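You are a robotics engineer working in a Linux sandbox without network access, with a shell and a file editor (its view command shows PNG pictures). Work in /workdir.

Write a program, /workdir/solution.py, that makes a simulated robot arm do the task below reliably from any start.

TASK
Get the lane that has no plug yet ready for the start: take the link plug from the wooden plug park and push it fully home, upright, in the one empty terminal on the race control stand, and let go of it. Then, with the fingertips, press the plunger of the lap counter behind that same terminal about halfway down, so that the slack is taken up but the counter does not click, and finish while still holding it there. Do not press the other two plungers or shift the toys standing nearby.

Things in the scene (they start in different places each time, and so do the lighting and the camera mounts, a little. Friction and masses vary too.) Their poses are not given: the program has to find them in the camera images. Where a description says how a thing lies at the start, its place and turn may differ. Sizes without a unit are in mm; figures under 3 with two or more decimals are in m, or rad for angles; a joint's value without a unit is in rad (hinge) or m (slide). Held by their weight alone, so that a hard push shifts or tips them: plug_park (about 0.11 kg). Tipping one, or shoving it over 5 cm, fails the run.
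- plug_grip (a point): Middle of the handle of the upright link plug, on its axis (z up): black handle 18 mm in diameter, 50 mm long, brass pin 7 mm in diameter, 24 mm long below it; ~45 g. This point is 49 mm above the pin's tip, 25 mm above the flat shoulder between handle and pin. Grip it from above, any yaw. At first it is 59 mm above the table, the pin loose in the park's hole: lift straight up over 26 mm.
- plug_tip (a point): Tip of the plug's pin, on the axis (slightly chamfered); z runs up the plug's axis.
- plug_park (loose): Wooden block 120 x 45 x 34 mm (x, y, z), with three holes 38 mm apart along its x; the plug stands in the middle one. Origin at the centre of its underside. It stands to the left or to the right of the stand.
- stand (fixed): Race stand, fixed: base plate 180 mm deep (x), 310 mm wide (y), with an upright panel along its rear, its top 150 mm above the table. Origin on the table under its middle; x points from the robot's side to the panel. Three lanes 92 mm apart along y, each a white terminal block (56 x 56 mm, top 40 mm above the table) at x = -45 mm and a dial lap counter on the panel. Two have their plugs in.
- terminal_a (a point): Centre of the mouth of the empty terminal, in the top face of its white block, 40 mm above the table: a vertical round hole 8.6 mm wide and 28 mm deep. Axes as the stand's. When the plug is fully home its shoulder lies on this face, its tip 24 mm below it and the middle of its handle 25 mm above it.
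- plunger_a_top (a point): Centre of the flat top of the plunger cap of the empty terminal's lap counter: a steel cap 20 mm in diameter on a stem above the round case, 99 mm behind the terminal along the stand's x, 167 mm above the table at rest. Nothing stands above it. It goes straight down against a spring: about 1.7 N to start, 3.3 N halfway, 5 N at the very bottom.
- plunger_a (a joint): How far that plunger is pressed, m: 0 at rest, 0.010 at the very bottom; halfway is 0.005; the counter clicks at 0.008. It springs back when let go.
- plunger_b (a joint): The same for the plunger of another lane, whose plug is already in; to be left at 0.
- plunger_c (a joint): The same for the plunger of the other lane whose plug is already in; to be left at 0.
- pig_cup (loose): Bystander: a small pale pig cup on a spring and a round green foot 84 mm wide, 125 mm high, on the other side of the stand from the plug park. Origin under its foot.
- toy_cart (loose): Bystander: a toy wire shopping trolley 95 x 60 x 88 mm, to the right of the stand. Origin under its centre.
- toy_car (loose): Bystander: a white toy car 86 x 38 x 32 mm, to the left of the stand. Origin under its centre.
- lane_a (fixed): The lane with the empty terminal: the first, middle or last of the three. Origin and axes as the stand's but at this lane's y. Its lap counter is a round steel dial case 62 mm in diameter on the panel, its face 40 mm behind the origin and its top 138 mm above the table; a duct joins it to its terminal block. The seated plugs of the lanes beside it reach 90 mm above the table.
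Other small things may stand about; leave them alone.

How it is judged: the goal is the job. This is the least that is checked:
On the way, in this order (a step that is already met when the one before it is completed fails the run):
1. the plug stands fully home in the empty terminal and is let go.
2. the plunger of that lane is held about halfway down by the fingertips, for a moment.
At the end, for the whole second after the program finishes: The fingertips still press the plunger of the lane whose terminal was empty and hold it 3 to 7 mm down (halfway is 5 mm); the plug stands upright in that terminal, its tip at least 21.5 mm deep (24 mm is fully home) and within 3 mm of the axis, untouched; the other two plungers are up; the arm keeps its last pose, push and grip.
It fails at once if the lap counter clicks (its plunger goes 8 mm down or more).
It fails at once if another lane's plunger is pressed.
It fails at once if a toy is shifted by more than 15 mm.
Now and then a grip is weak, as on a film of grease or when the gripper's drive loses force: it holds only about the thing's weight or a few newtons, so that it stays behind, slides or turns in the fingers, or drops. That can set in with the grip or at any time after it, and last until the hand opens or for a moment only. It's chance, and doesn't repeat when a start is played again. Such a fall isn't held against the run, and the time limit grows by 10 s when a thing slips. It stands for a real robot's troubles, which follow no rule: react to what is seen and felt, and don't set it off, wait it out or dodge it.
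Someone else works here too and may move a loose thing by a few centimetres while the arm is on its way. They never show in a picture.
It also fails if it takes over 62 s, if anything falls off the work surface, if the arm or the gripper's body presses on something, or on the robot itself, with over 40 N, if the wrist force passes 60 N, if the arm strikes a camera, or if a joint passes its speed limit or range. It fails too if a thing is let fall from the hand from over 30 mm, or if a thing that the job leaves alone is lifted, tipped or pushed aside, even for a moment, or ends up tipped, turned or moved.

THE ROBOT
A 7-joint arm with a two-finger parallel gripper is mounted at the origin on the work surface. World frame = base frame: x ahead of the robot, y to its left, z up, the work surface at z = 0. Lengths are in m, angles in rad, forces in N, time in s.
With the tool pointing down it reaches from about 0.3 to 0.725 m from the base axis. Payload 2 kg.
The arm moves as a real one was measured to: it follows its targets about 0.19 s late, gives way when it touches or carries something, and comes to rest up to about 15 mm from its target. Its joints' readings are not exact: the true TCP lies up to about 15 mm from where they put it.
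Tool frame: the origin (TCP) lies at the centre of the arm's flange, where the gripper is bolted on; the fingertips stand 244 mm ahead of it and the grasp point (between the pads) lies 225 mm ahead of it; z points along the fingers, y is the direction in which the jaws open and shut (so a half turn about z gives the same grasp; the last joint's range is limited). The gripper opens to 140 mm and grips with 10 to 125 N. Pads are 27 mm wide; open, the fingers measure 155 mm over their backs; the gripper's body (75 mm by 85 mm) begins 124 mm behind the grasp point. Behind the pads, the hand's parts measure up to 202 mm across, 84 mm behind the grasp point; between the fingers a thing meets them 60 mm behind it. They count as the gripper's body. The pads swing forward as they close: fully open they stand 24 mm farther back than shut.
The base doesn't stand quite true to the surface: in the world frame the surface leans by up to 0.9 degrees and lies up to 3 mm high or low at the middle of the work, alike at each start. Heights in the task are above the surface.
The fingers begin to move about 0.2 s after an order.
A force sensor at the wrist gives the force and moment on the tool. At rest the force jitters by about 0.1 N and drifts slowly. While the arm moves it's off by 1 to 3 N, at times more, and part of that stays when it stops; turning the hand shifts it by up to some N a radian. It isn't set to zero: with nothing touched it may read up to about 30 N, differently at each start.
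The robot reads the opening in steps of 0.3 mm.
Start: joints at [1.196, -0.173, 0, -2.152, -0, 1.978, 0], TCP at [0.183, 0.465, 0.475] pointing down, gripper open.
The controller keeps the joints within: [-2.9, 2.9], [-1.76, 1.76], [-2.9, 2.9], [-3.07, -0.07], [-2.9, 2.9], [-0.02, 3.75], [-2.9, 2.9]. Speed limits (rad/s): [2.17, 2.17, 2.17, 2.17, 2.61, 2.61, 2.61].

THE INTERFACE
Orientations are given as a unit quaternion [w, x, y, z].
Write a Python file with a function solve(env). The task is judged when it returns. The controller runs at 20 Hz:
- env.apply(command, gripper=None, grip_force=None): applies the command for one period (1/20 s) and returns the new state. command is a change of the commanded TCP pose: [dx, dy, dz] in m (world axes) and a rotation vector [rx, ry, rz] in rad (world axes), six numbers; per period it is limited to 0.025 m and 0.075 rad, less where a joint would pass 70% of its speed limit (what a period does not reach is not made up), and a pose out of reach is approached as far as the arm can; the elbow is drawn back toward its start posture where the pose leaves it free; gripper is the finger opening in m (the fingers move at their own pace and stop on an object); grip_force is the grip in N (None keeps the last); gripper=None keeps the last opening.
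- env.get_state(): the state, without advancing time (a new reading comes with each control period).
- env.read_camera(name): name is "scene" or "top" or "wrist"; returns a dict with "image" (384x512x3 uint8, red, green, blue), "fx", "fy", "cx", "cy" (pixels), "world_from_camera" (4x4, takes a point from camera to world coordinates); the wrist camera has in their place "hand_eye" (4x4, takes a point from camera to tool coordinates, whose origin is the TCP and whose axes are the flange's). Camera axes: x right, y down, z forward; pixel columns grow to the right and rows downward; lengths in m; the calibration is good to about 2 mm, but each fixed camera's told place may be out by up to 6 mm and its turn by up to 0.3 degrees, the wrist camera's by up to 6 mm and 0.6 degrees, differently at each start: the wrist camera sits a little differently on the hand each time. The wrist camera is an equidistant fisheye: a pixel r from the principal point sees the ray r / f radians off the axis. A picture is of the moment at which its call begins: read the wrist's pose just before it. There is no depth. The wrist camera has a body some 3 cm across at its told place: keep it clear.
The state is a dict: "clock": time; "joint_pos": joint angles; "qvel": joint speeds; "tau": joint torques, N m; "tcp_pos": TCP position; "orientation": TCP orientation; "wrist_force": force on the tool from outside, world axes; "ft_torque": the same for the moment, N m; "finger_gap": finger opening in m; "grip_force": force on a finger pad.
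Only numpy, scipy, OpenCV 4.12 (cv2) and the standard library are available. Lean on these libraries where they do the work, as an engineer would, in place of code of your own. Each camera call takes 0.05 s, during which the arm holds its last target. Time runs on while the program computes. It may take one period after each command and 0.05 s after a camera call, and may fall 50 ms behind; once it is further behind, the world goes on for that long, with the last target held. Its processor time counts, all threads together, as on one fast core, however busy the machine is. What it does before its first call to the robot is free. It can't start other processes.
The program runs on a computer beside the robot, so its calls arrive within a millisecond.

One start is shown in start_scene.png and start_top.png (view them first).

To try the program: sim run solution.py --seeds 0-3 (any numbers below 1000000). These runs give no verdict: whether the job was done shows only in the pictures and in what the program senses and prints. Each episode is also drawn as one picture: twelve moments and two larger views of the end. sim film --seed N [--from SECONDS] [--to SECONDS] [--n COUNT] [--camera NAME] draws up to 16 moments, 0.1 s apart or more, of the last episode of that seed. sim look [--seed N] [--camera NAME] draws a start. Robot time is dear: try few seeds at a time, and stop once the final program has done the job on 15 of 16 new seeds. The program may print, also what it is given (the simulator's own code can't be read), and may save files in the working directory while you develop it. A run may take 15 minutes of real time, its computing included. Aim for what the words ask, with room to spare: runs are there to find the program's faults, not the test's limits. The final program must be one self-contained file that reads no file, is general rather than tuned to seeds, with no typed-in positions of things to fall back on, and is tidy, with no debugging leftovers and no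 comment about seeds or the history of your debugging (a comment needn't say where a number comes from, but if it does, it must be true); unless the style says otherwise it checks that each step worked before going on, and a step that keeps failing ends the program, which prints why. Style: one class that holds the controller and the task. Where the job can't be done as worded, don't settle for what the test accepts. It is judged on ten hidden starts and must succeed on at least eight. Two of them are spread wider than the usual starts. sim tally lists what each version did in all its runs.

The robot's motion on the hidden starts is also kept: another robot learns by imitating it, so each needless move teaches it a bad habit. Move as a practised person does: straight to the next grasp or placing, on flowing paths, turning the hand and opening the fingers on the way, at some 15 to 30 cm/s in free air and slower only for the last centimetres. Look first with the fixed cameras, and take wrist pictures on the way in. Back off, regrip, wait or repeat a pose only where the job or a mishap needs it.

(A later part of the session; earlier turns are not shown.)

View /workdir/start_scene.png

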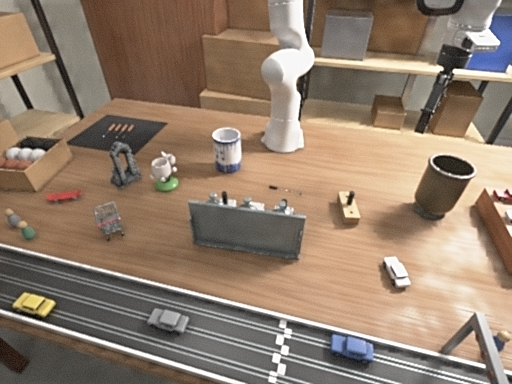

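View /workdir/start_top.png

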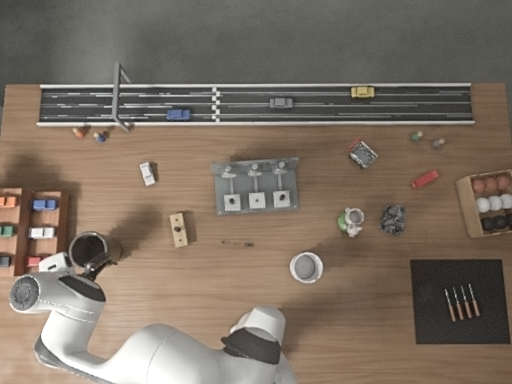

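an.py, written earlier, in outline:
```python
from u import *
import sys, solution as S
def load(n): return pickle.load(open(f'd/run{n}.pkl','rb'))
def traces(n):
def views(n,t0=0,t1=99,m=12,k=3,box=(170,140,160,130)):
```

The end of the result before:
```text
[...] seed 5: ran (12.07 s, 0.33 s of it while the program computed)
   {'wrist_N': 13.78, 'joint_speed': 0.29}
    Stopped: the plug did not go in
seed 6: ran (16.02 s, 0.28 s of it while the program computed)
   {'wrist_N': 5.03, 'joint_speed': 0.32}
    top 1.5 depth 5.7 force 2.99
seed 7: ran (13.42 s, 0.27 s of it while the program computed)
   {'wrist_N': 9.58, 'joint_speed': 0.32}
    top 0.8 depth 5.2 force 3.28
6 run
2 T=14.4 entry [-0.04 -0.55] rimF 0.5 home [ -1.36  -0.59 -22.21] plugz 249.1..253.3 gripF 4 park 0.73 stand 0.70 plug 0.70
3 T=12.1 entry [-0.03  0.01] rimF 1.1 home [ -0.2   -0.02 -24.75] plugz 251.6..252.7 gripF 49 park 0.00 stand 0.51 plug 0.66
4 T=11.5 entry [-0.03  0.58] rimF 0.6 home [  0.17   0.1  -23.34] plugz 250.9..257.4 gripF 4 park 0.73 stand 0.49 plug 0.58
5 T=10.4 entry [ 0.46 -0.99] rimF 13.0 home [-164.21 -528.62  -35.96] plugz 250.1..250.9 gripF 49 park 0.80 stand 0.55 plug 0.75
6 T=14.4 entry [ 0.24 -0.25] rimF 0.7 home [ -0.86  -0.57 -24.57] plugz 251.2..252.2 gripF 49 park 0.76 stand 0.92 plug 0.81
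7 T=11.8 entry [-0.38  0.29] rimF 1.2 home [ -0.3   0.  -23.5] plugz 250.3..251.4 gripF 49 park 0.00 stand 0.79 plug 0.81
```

```bash
cd /workdir; python3 -c "
from an import *
cv2.imwrite('pics/t.png',traces(5));cv2.imwrite('pics/t2.png',traces(2));cv2.imwrite('pics/t4.png',traces(4));cv2.imwrite('pics/v.png',np.vstack([views(5,7.5,11,8),views(4,3,8.5,8)]))"
```

View /workdir/pics/t.png

View /workdir/pics/t2.png

View /workdir/pics/t4.png

View /workdir/pics/v.png

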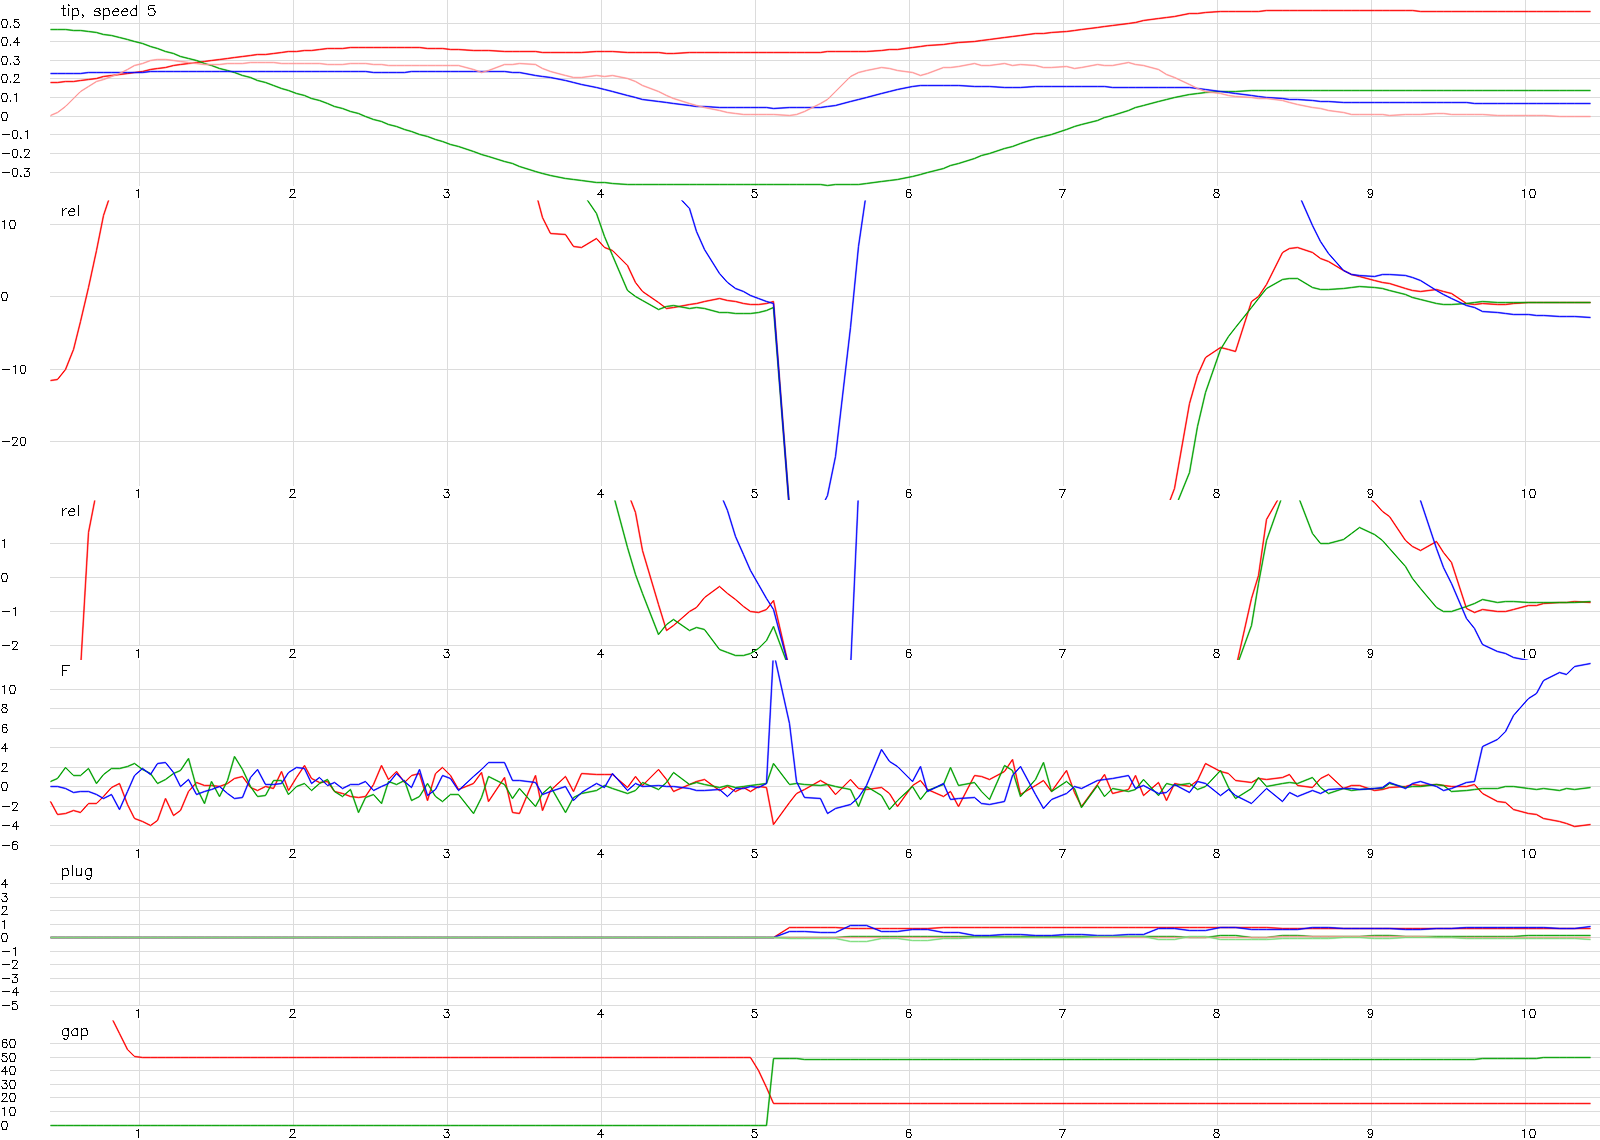

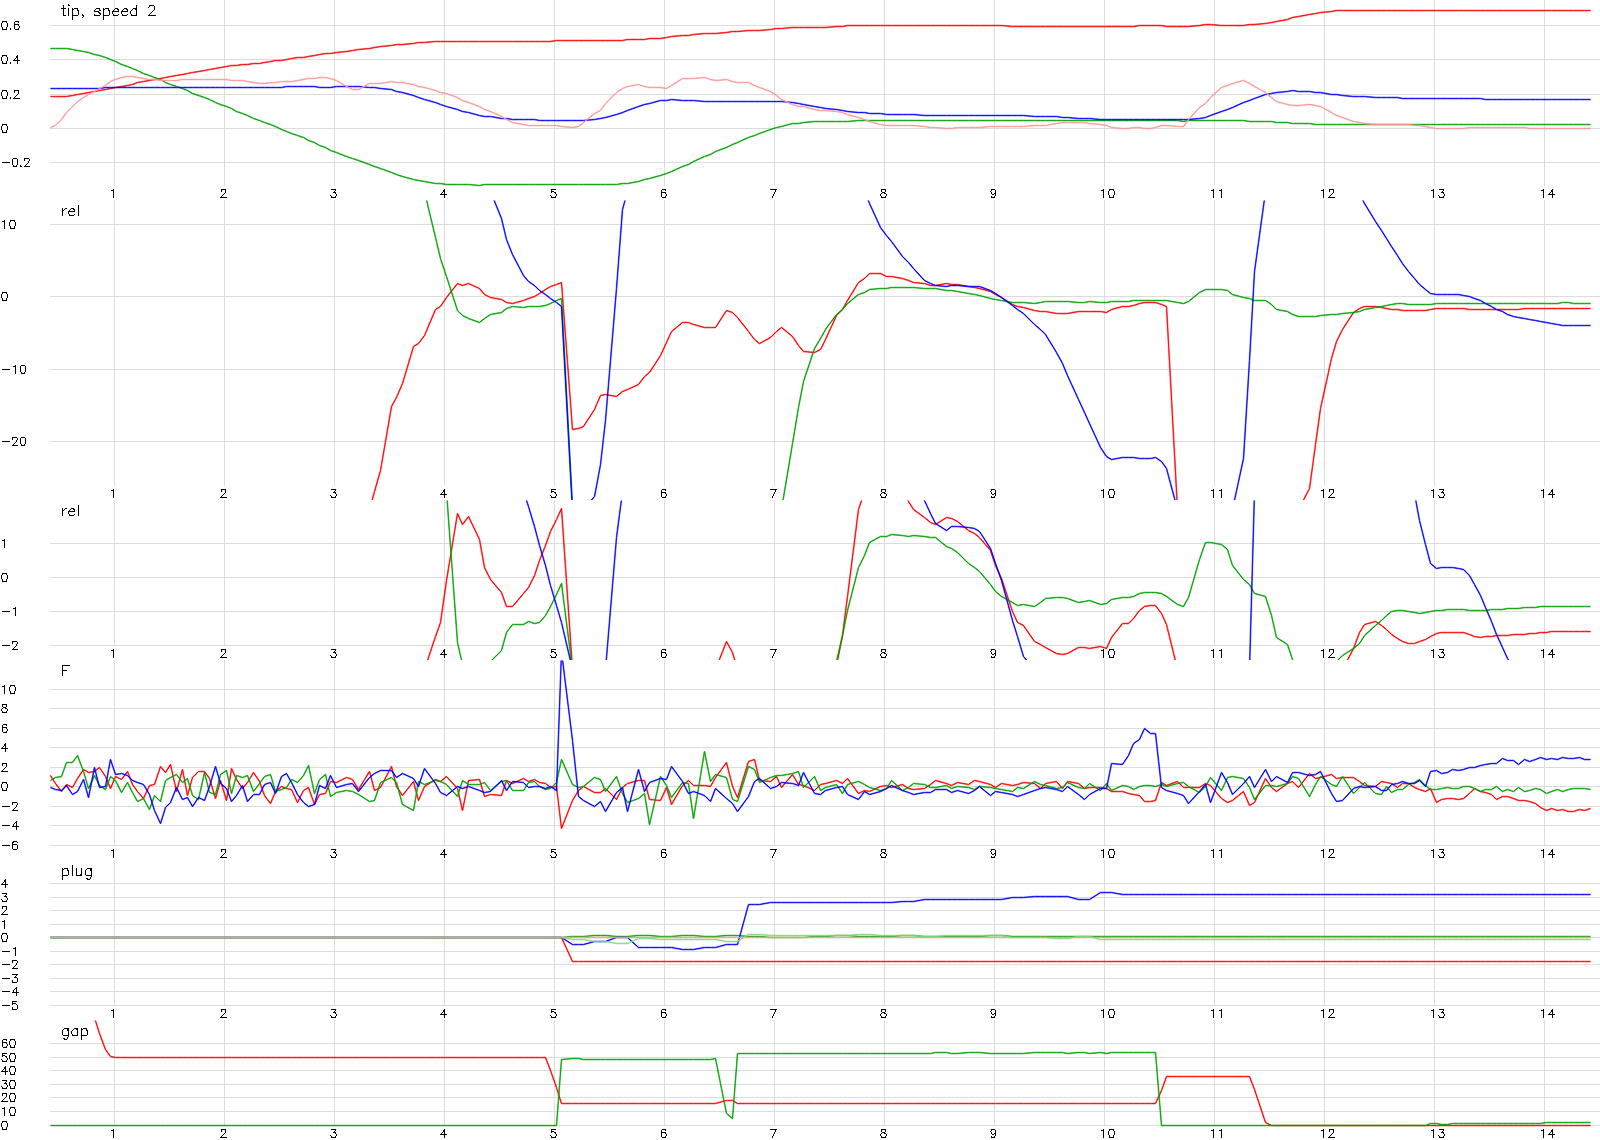

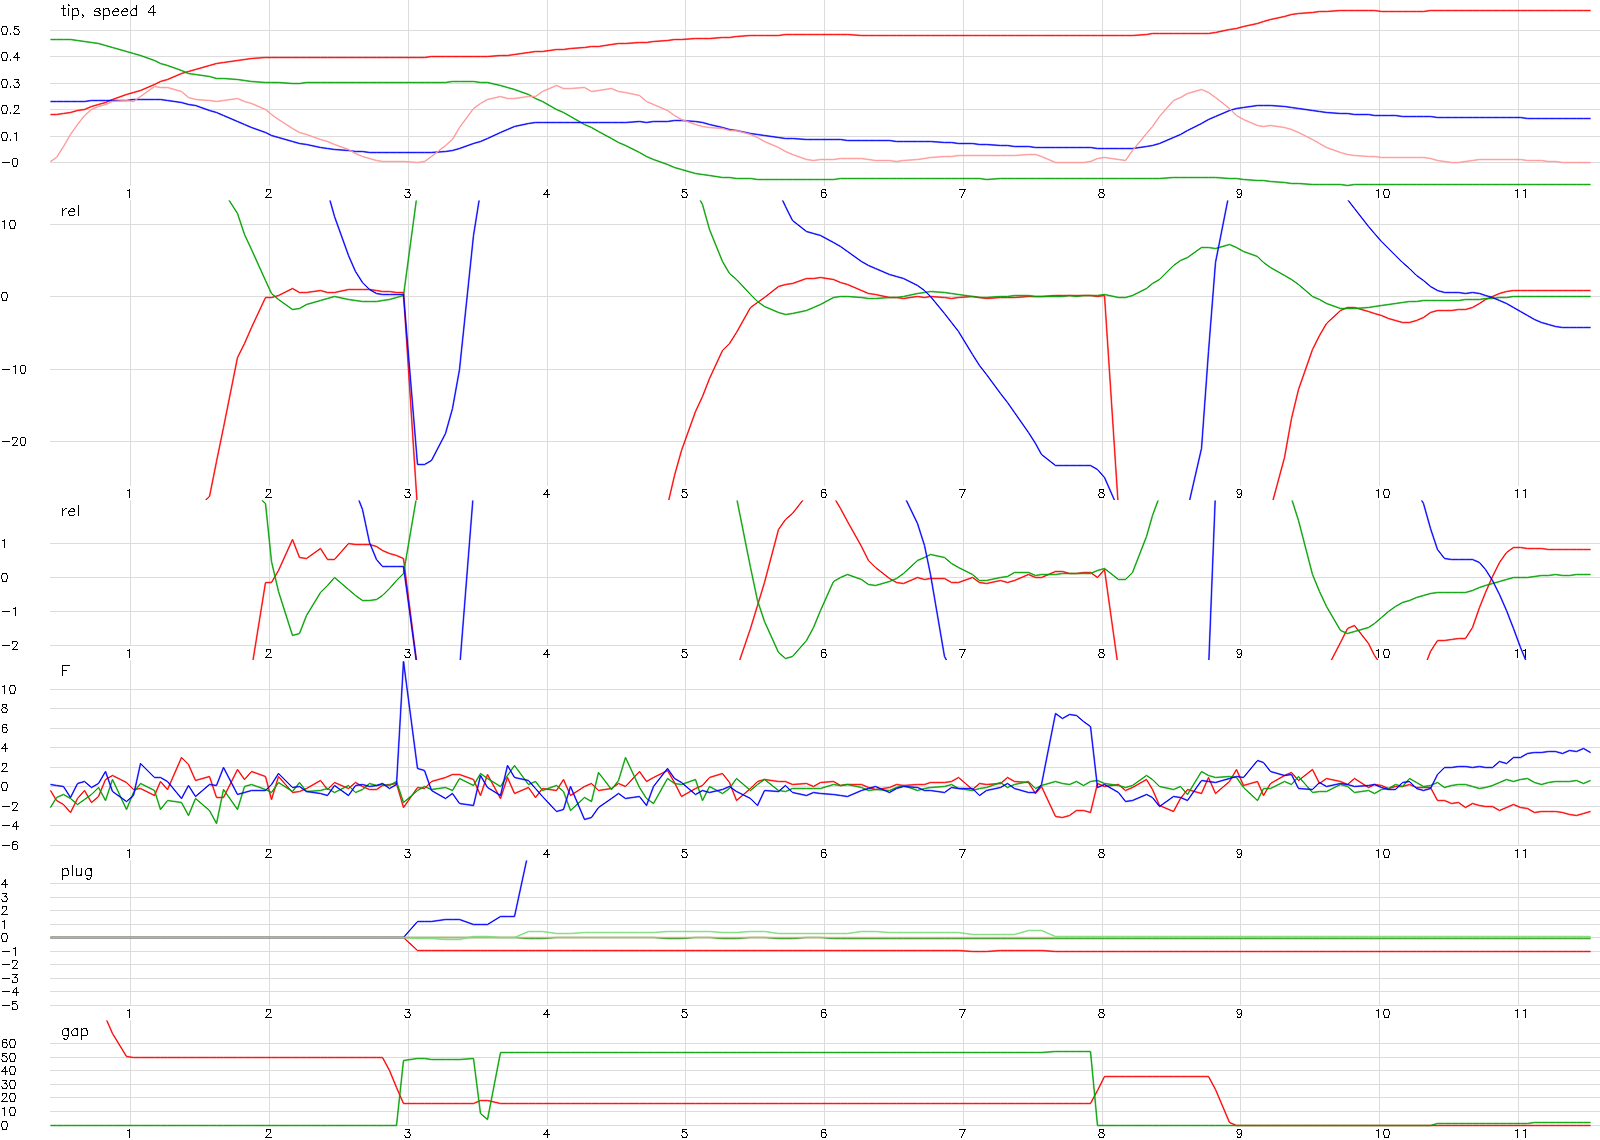

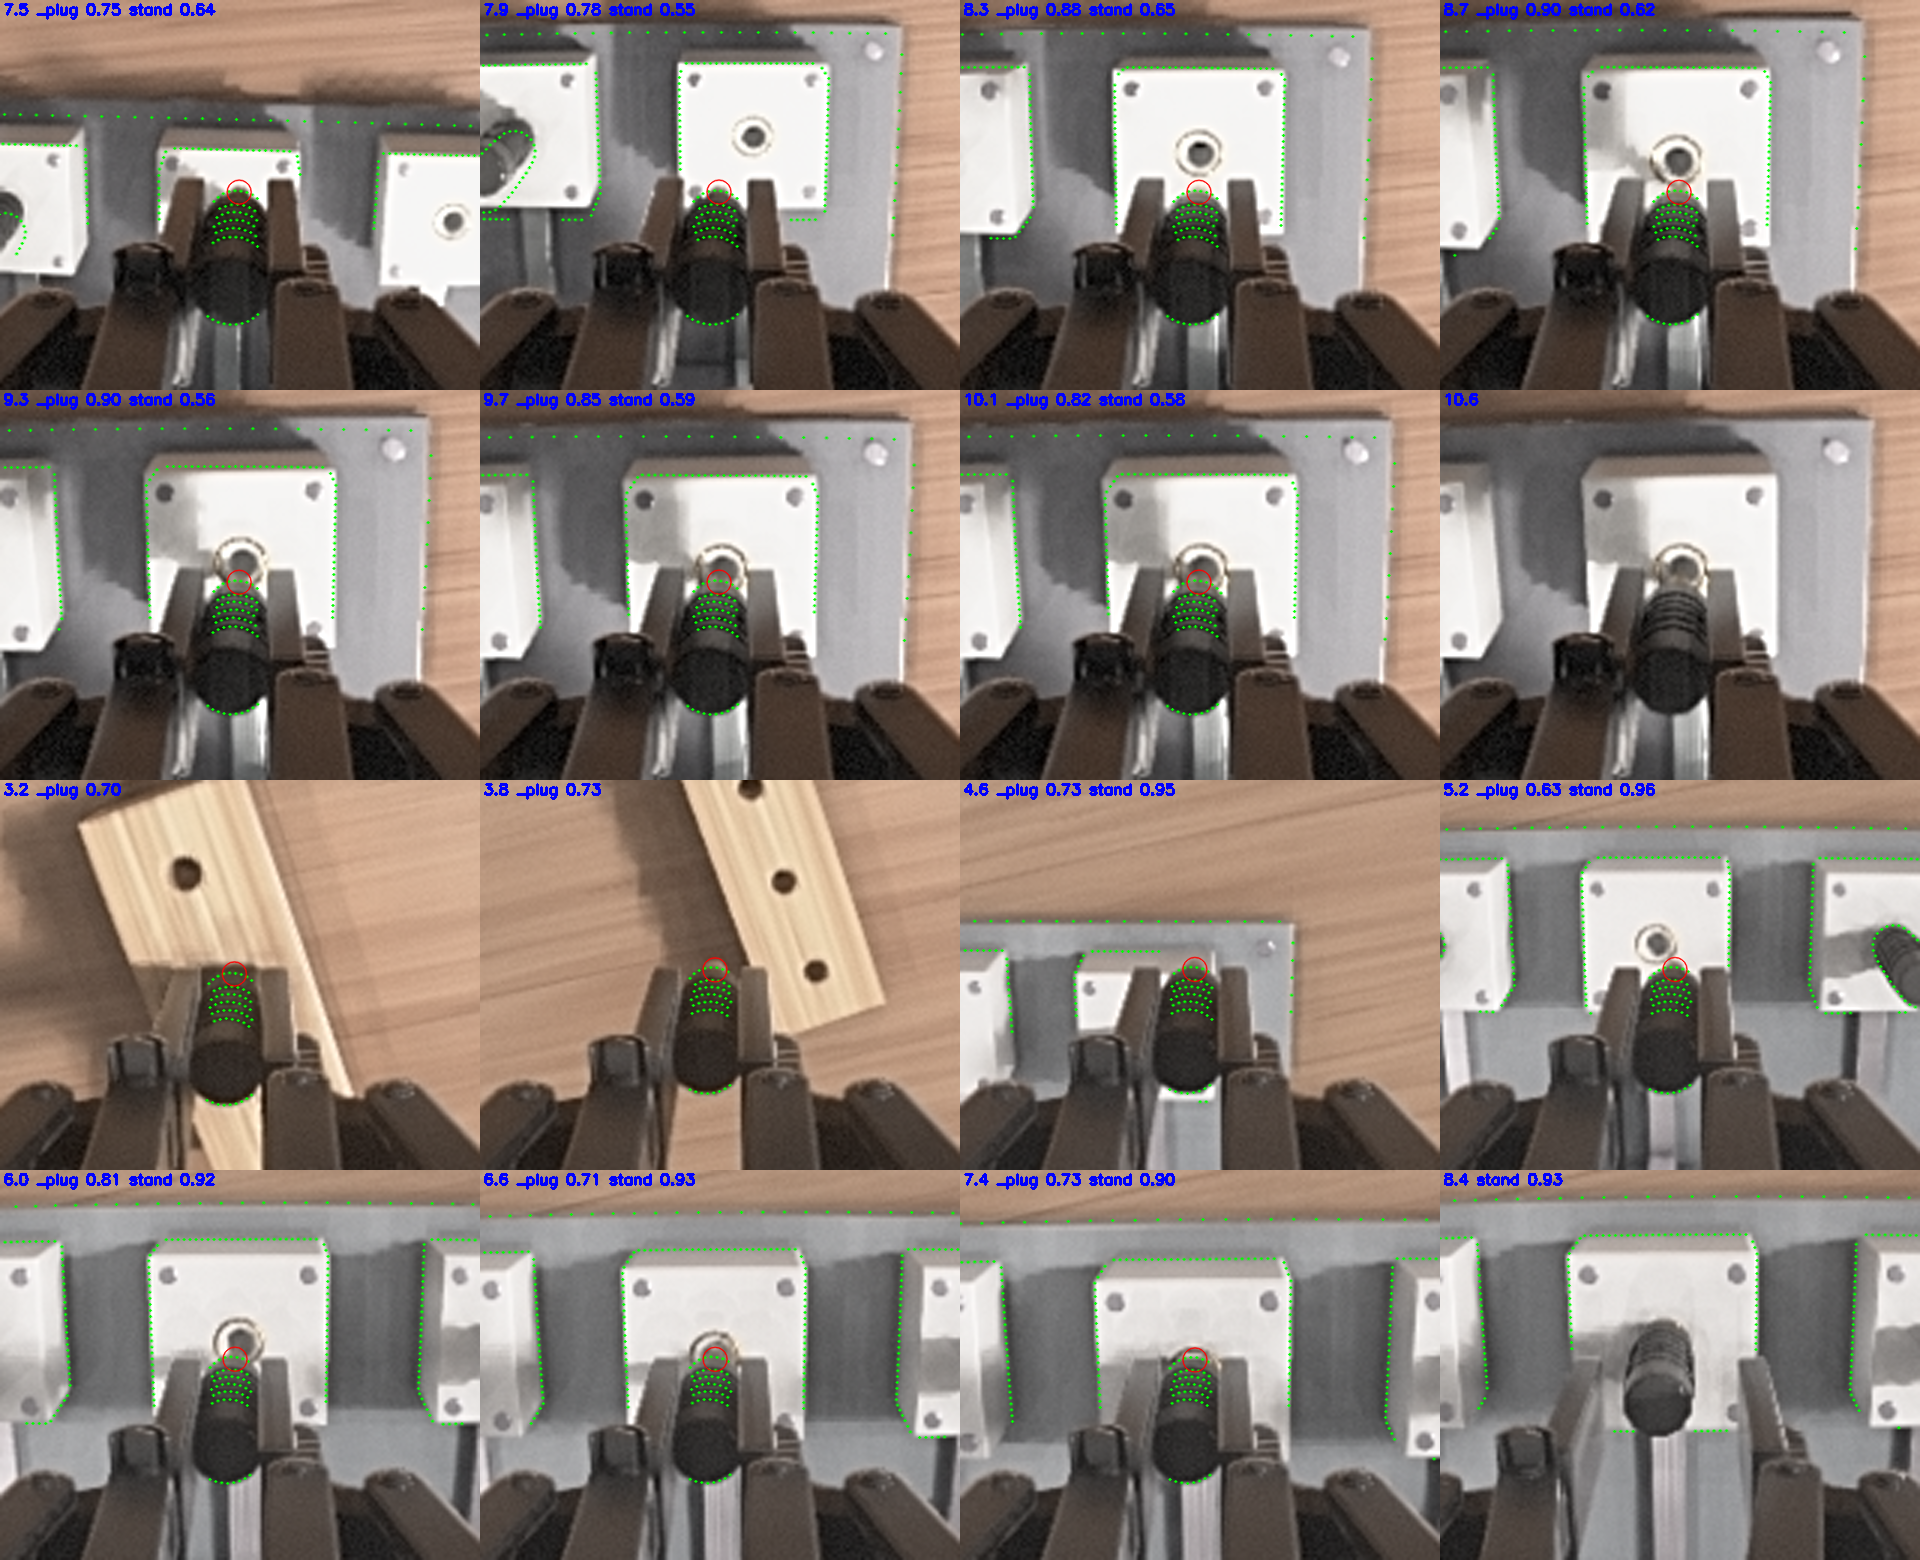

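```bash
cd /workdir; cat > t.py <<'E'
from an import *
ims=[]
X,Y=np.meshgrid(np.arange(-32,32,.2),np.arange(-32,32,.2));P=np.dstack([X,Y,0*X])*1e-3
for n in (0,1,2,3,4,6,7):
  L=load(n);A=[]
  for j,name,share,seen,model,hid in L['fits']:
    if name=='track_stand' and share>.85:
      z=S.carry(inv(L['steps'][0]['camera_from_tool']),seen[:3,3])
      if .29<z[2]<.36 and abs(z[1])<.03 and L['pics'][j][1]['grip_force']>20: v=L['pics'][j][2];A.append(S.sample(v['image'],S.project(v,S.carry(seen,P))))
  if A:
    im=np.mean(A,0).astype('u1')[...,::-1].copy()
    for x in(-21,21):
      for y in(-21,21): cv2.circle(im,(160+5*x,160+5*y),13,(0,255,0))
    cv2.circle(im,(160,160),21,(0,255,0));cv2.circle(im,(160,160),38,(0,255,0));ims.append(im)
cv2.imwrite('pics/t.png',mos(ims,4))
E
python3 t.py
```

View /workdir/pics/t.png

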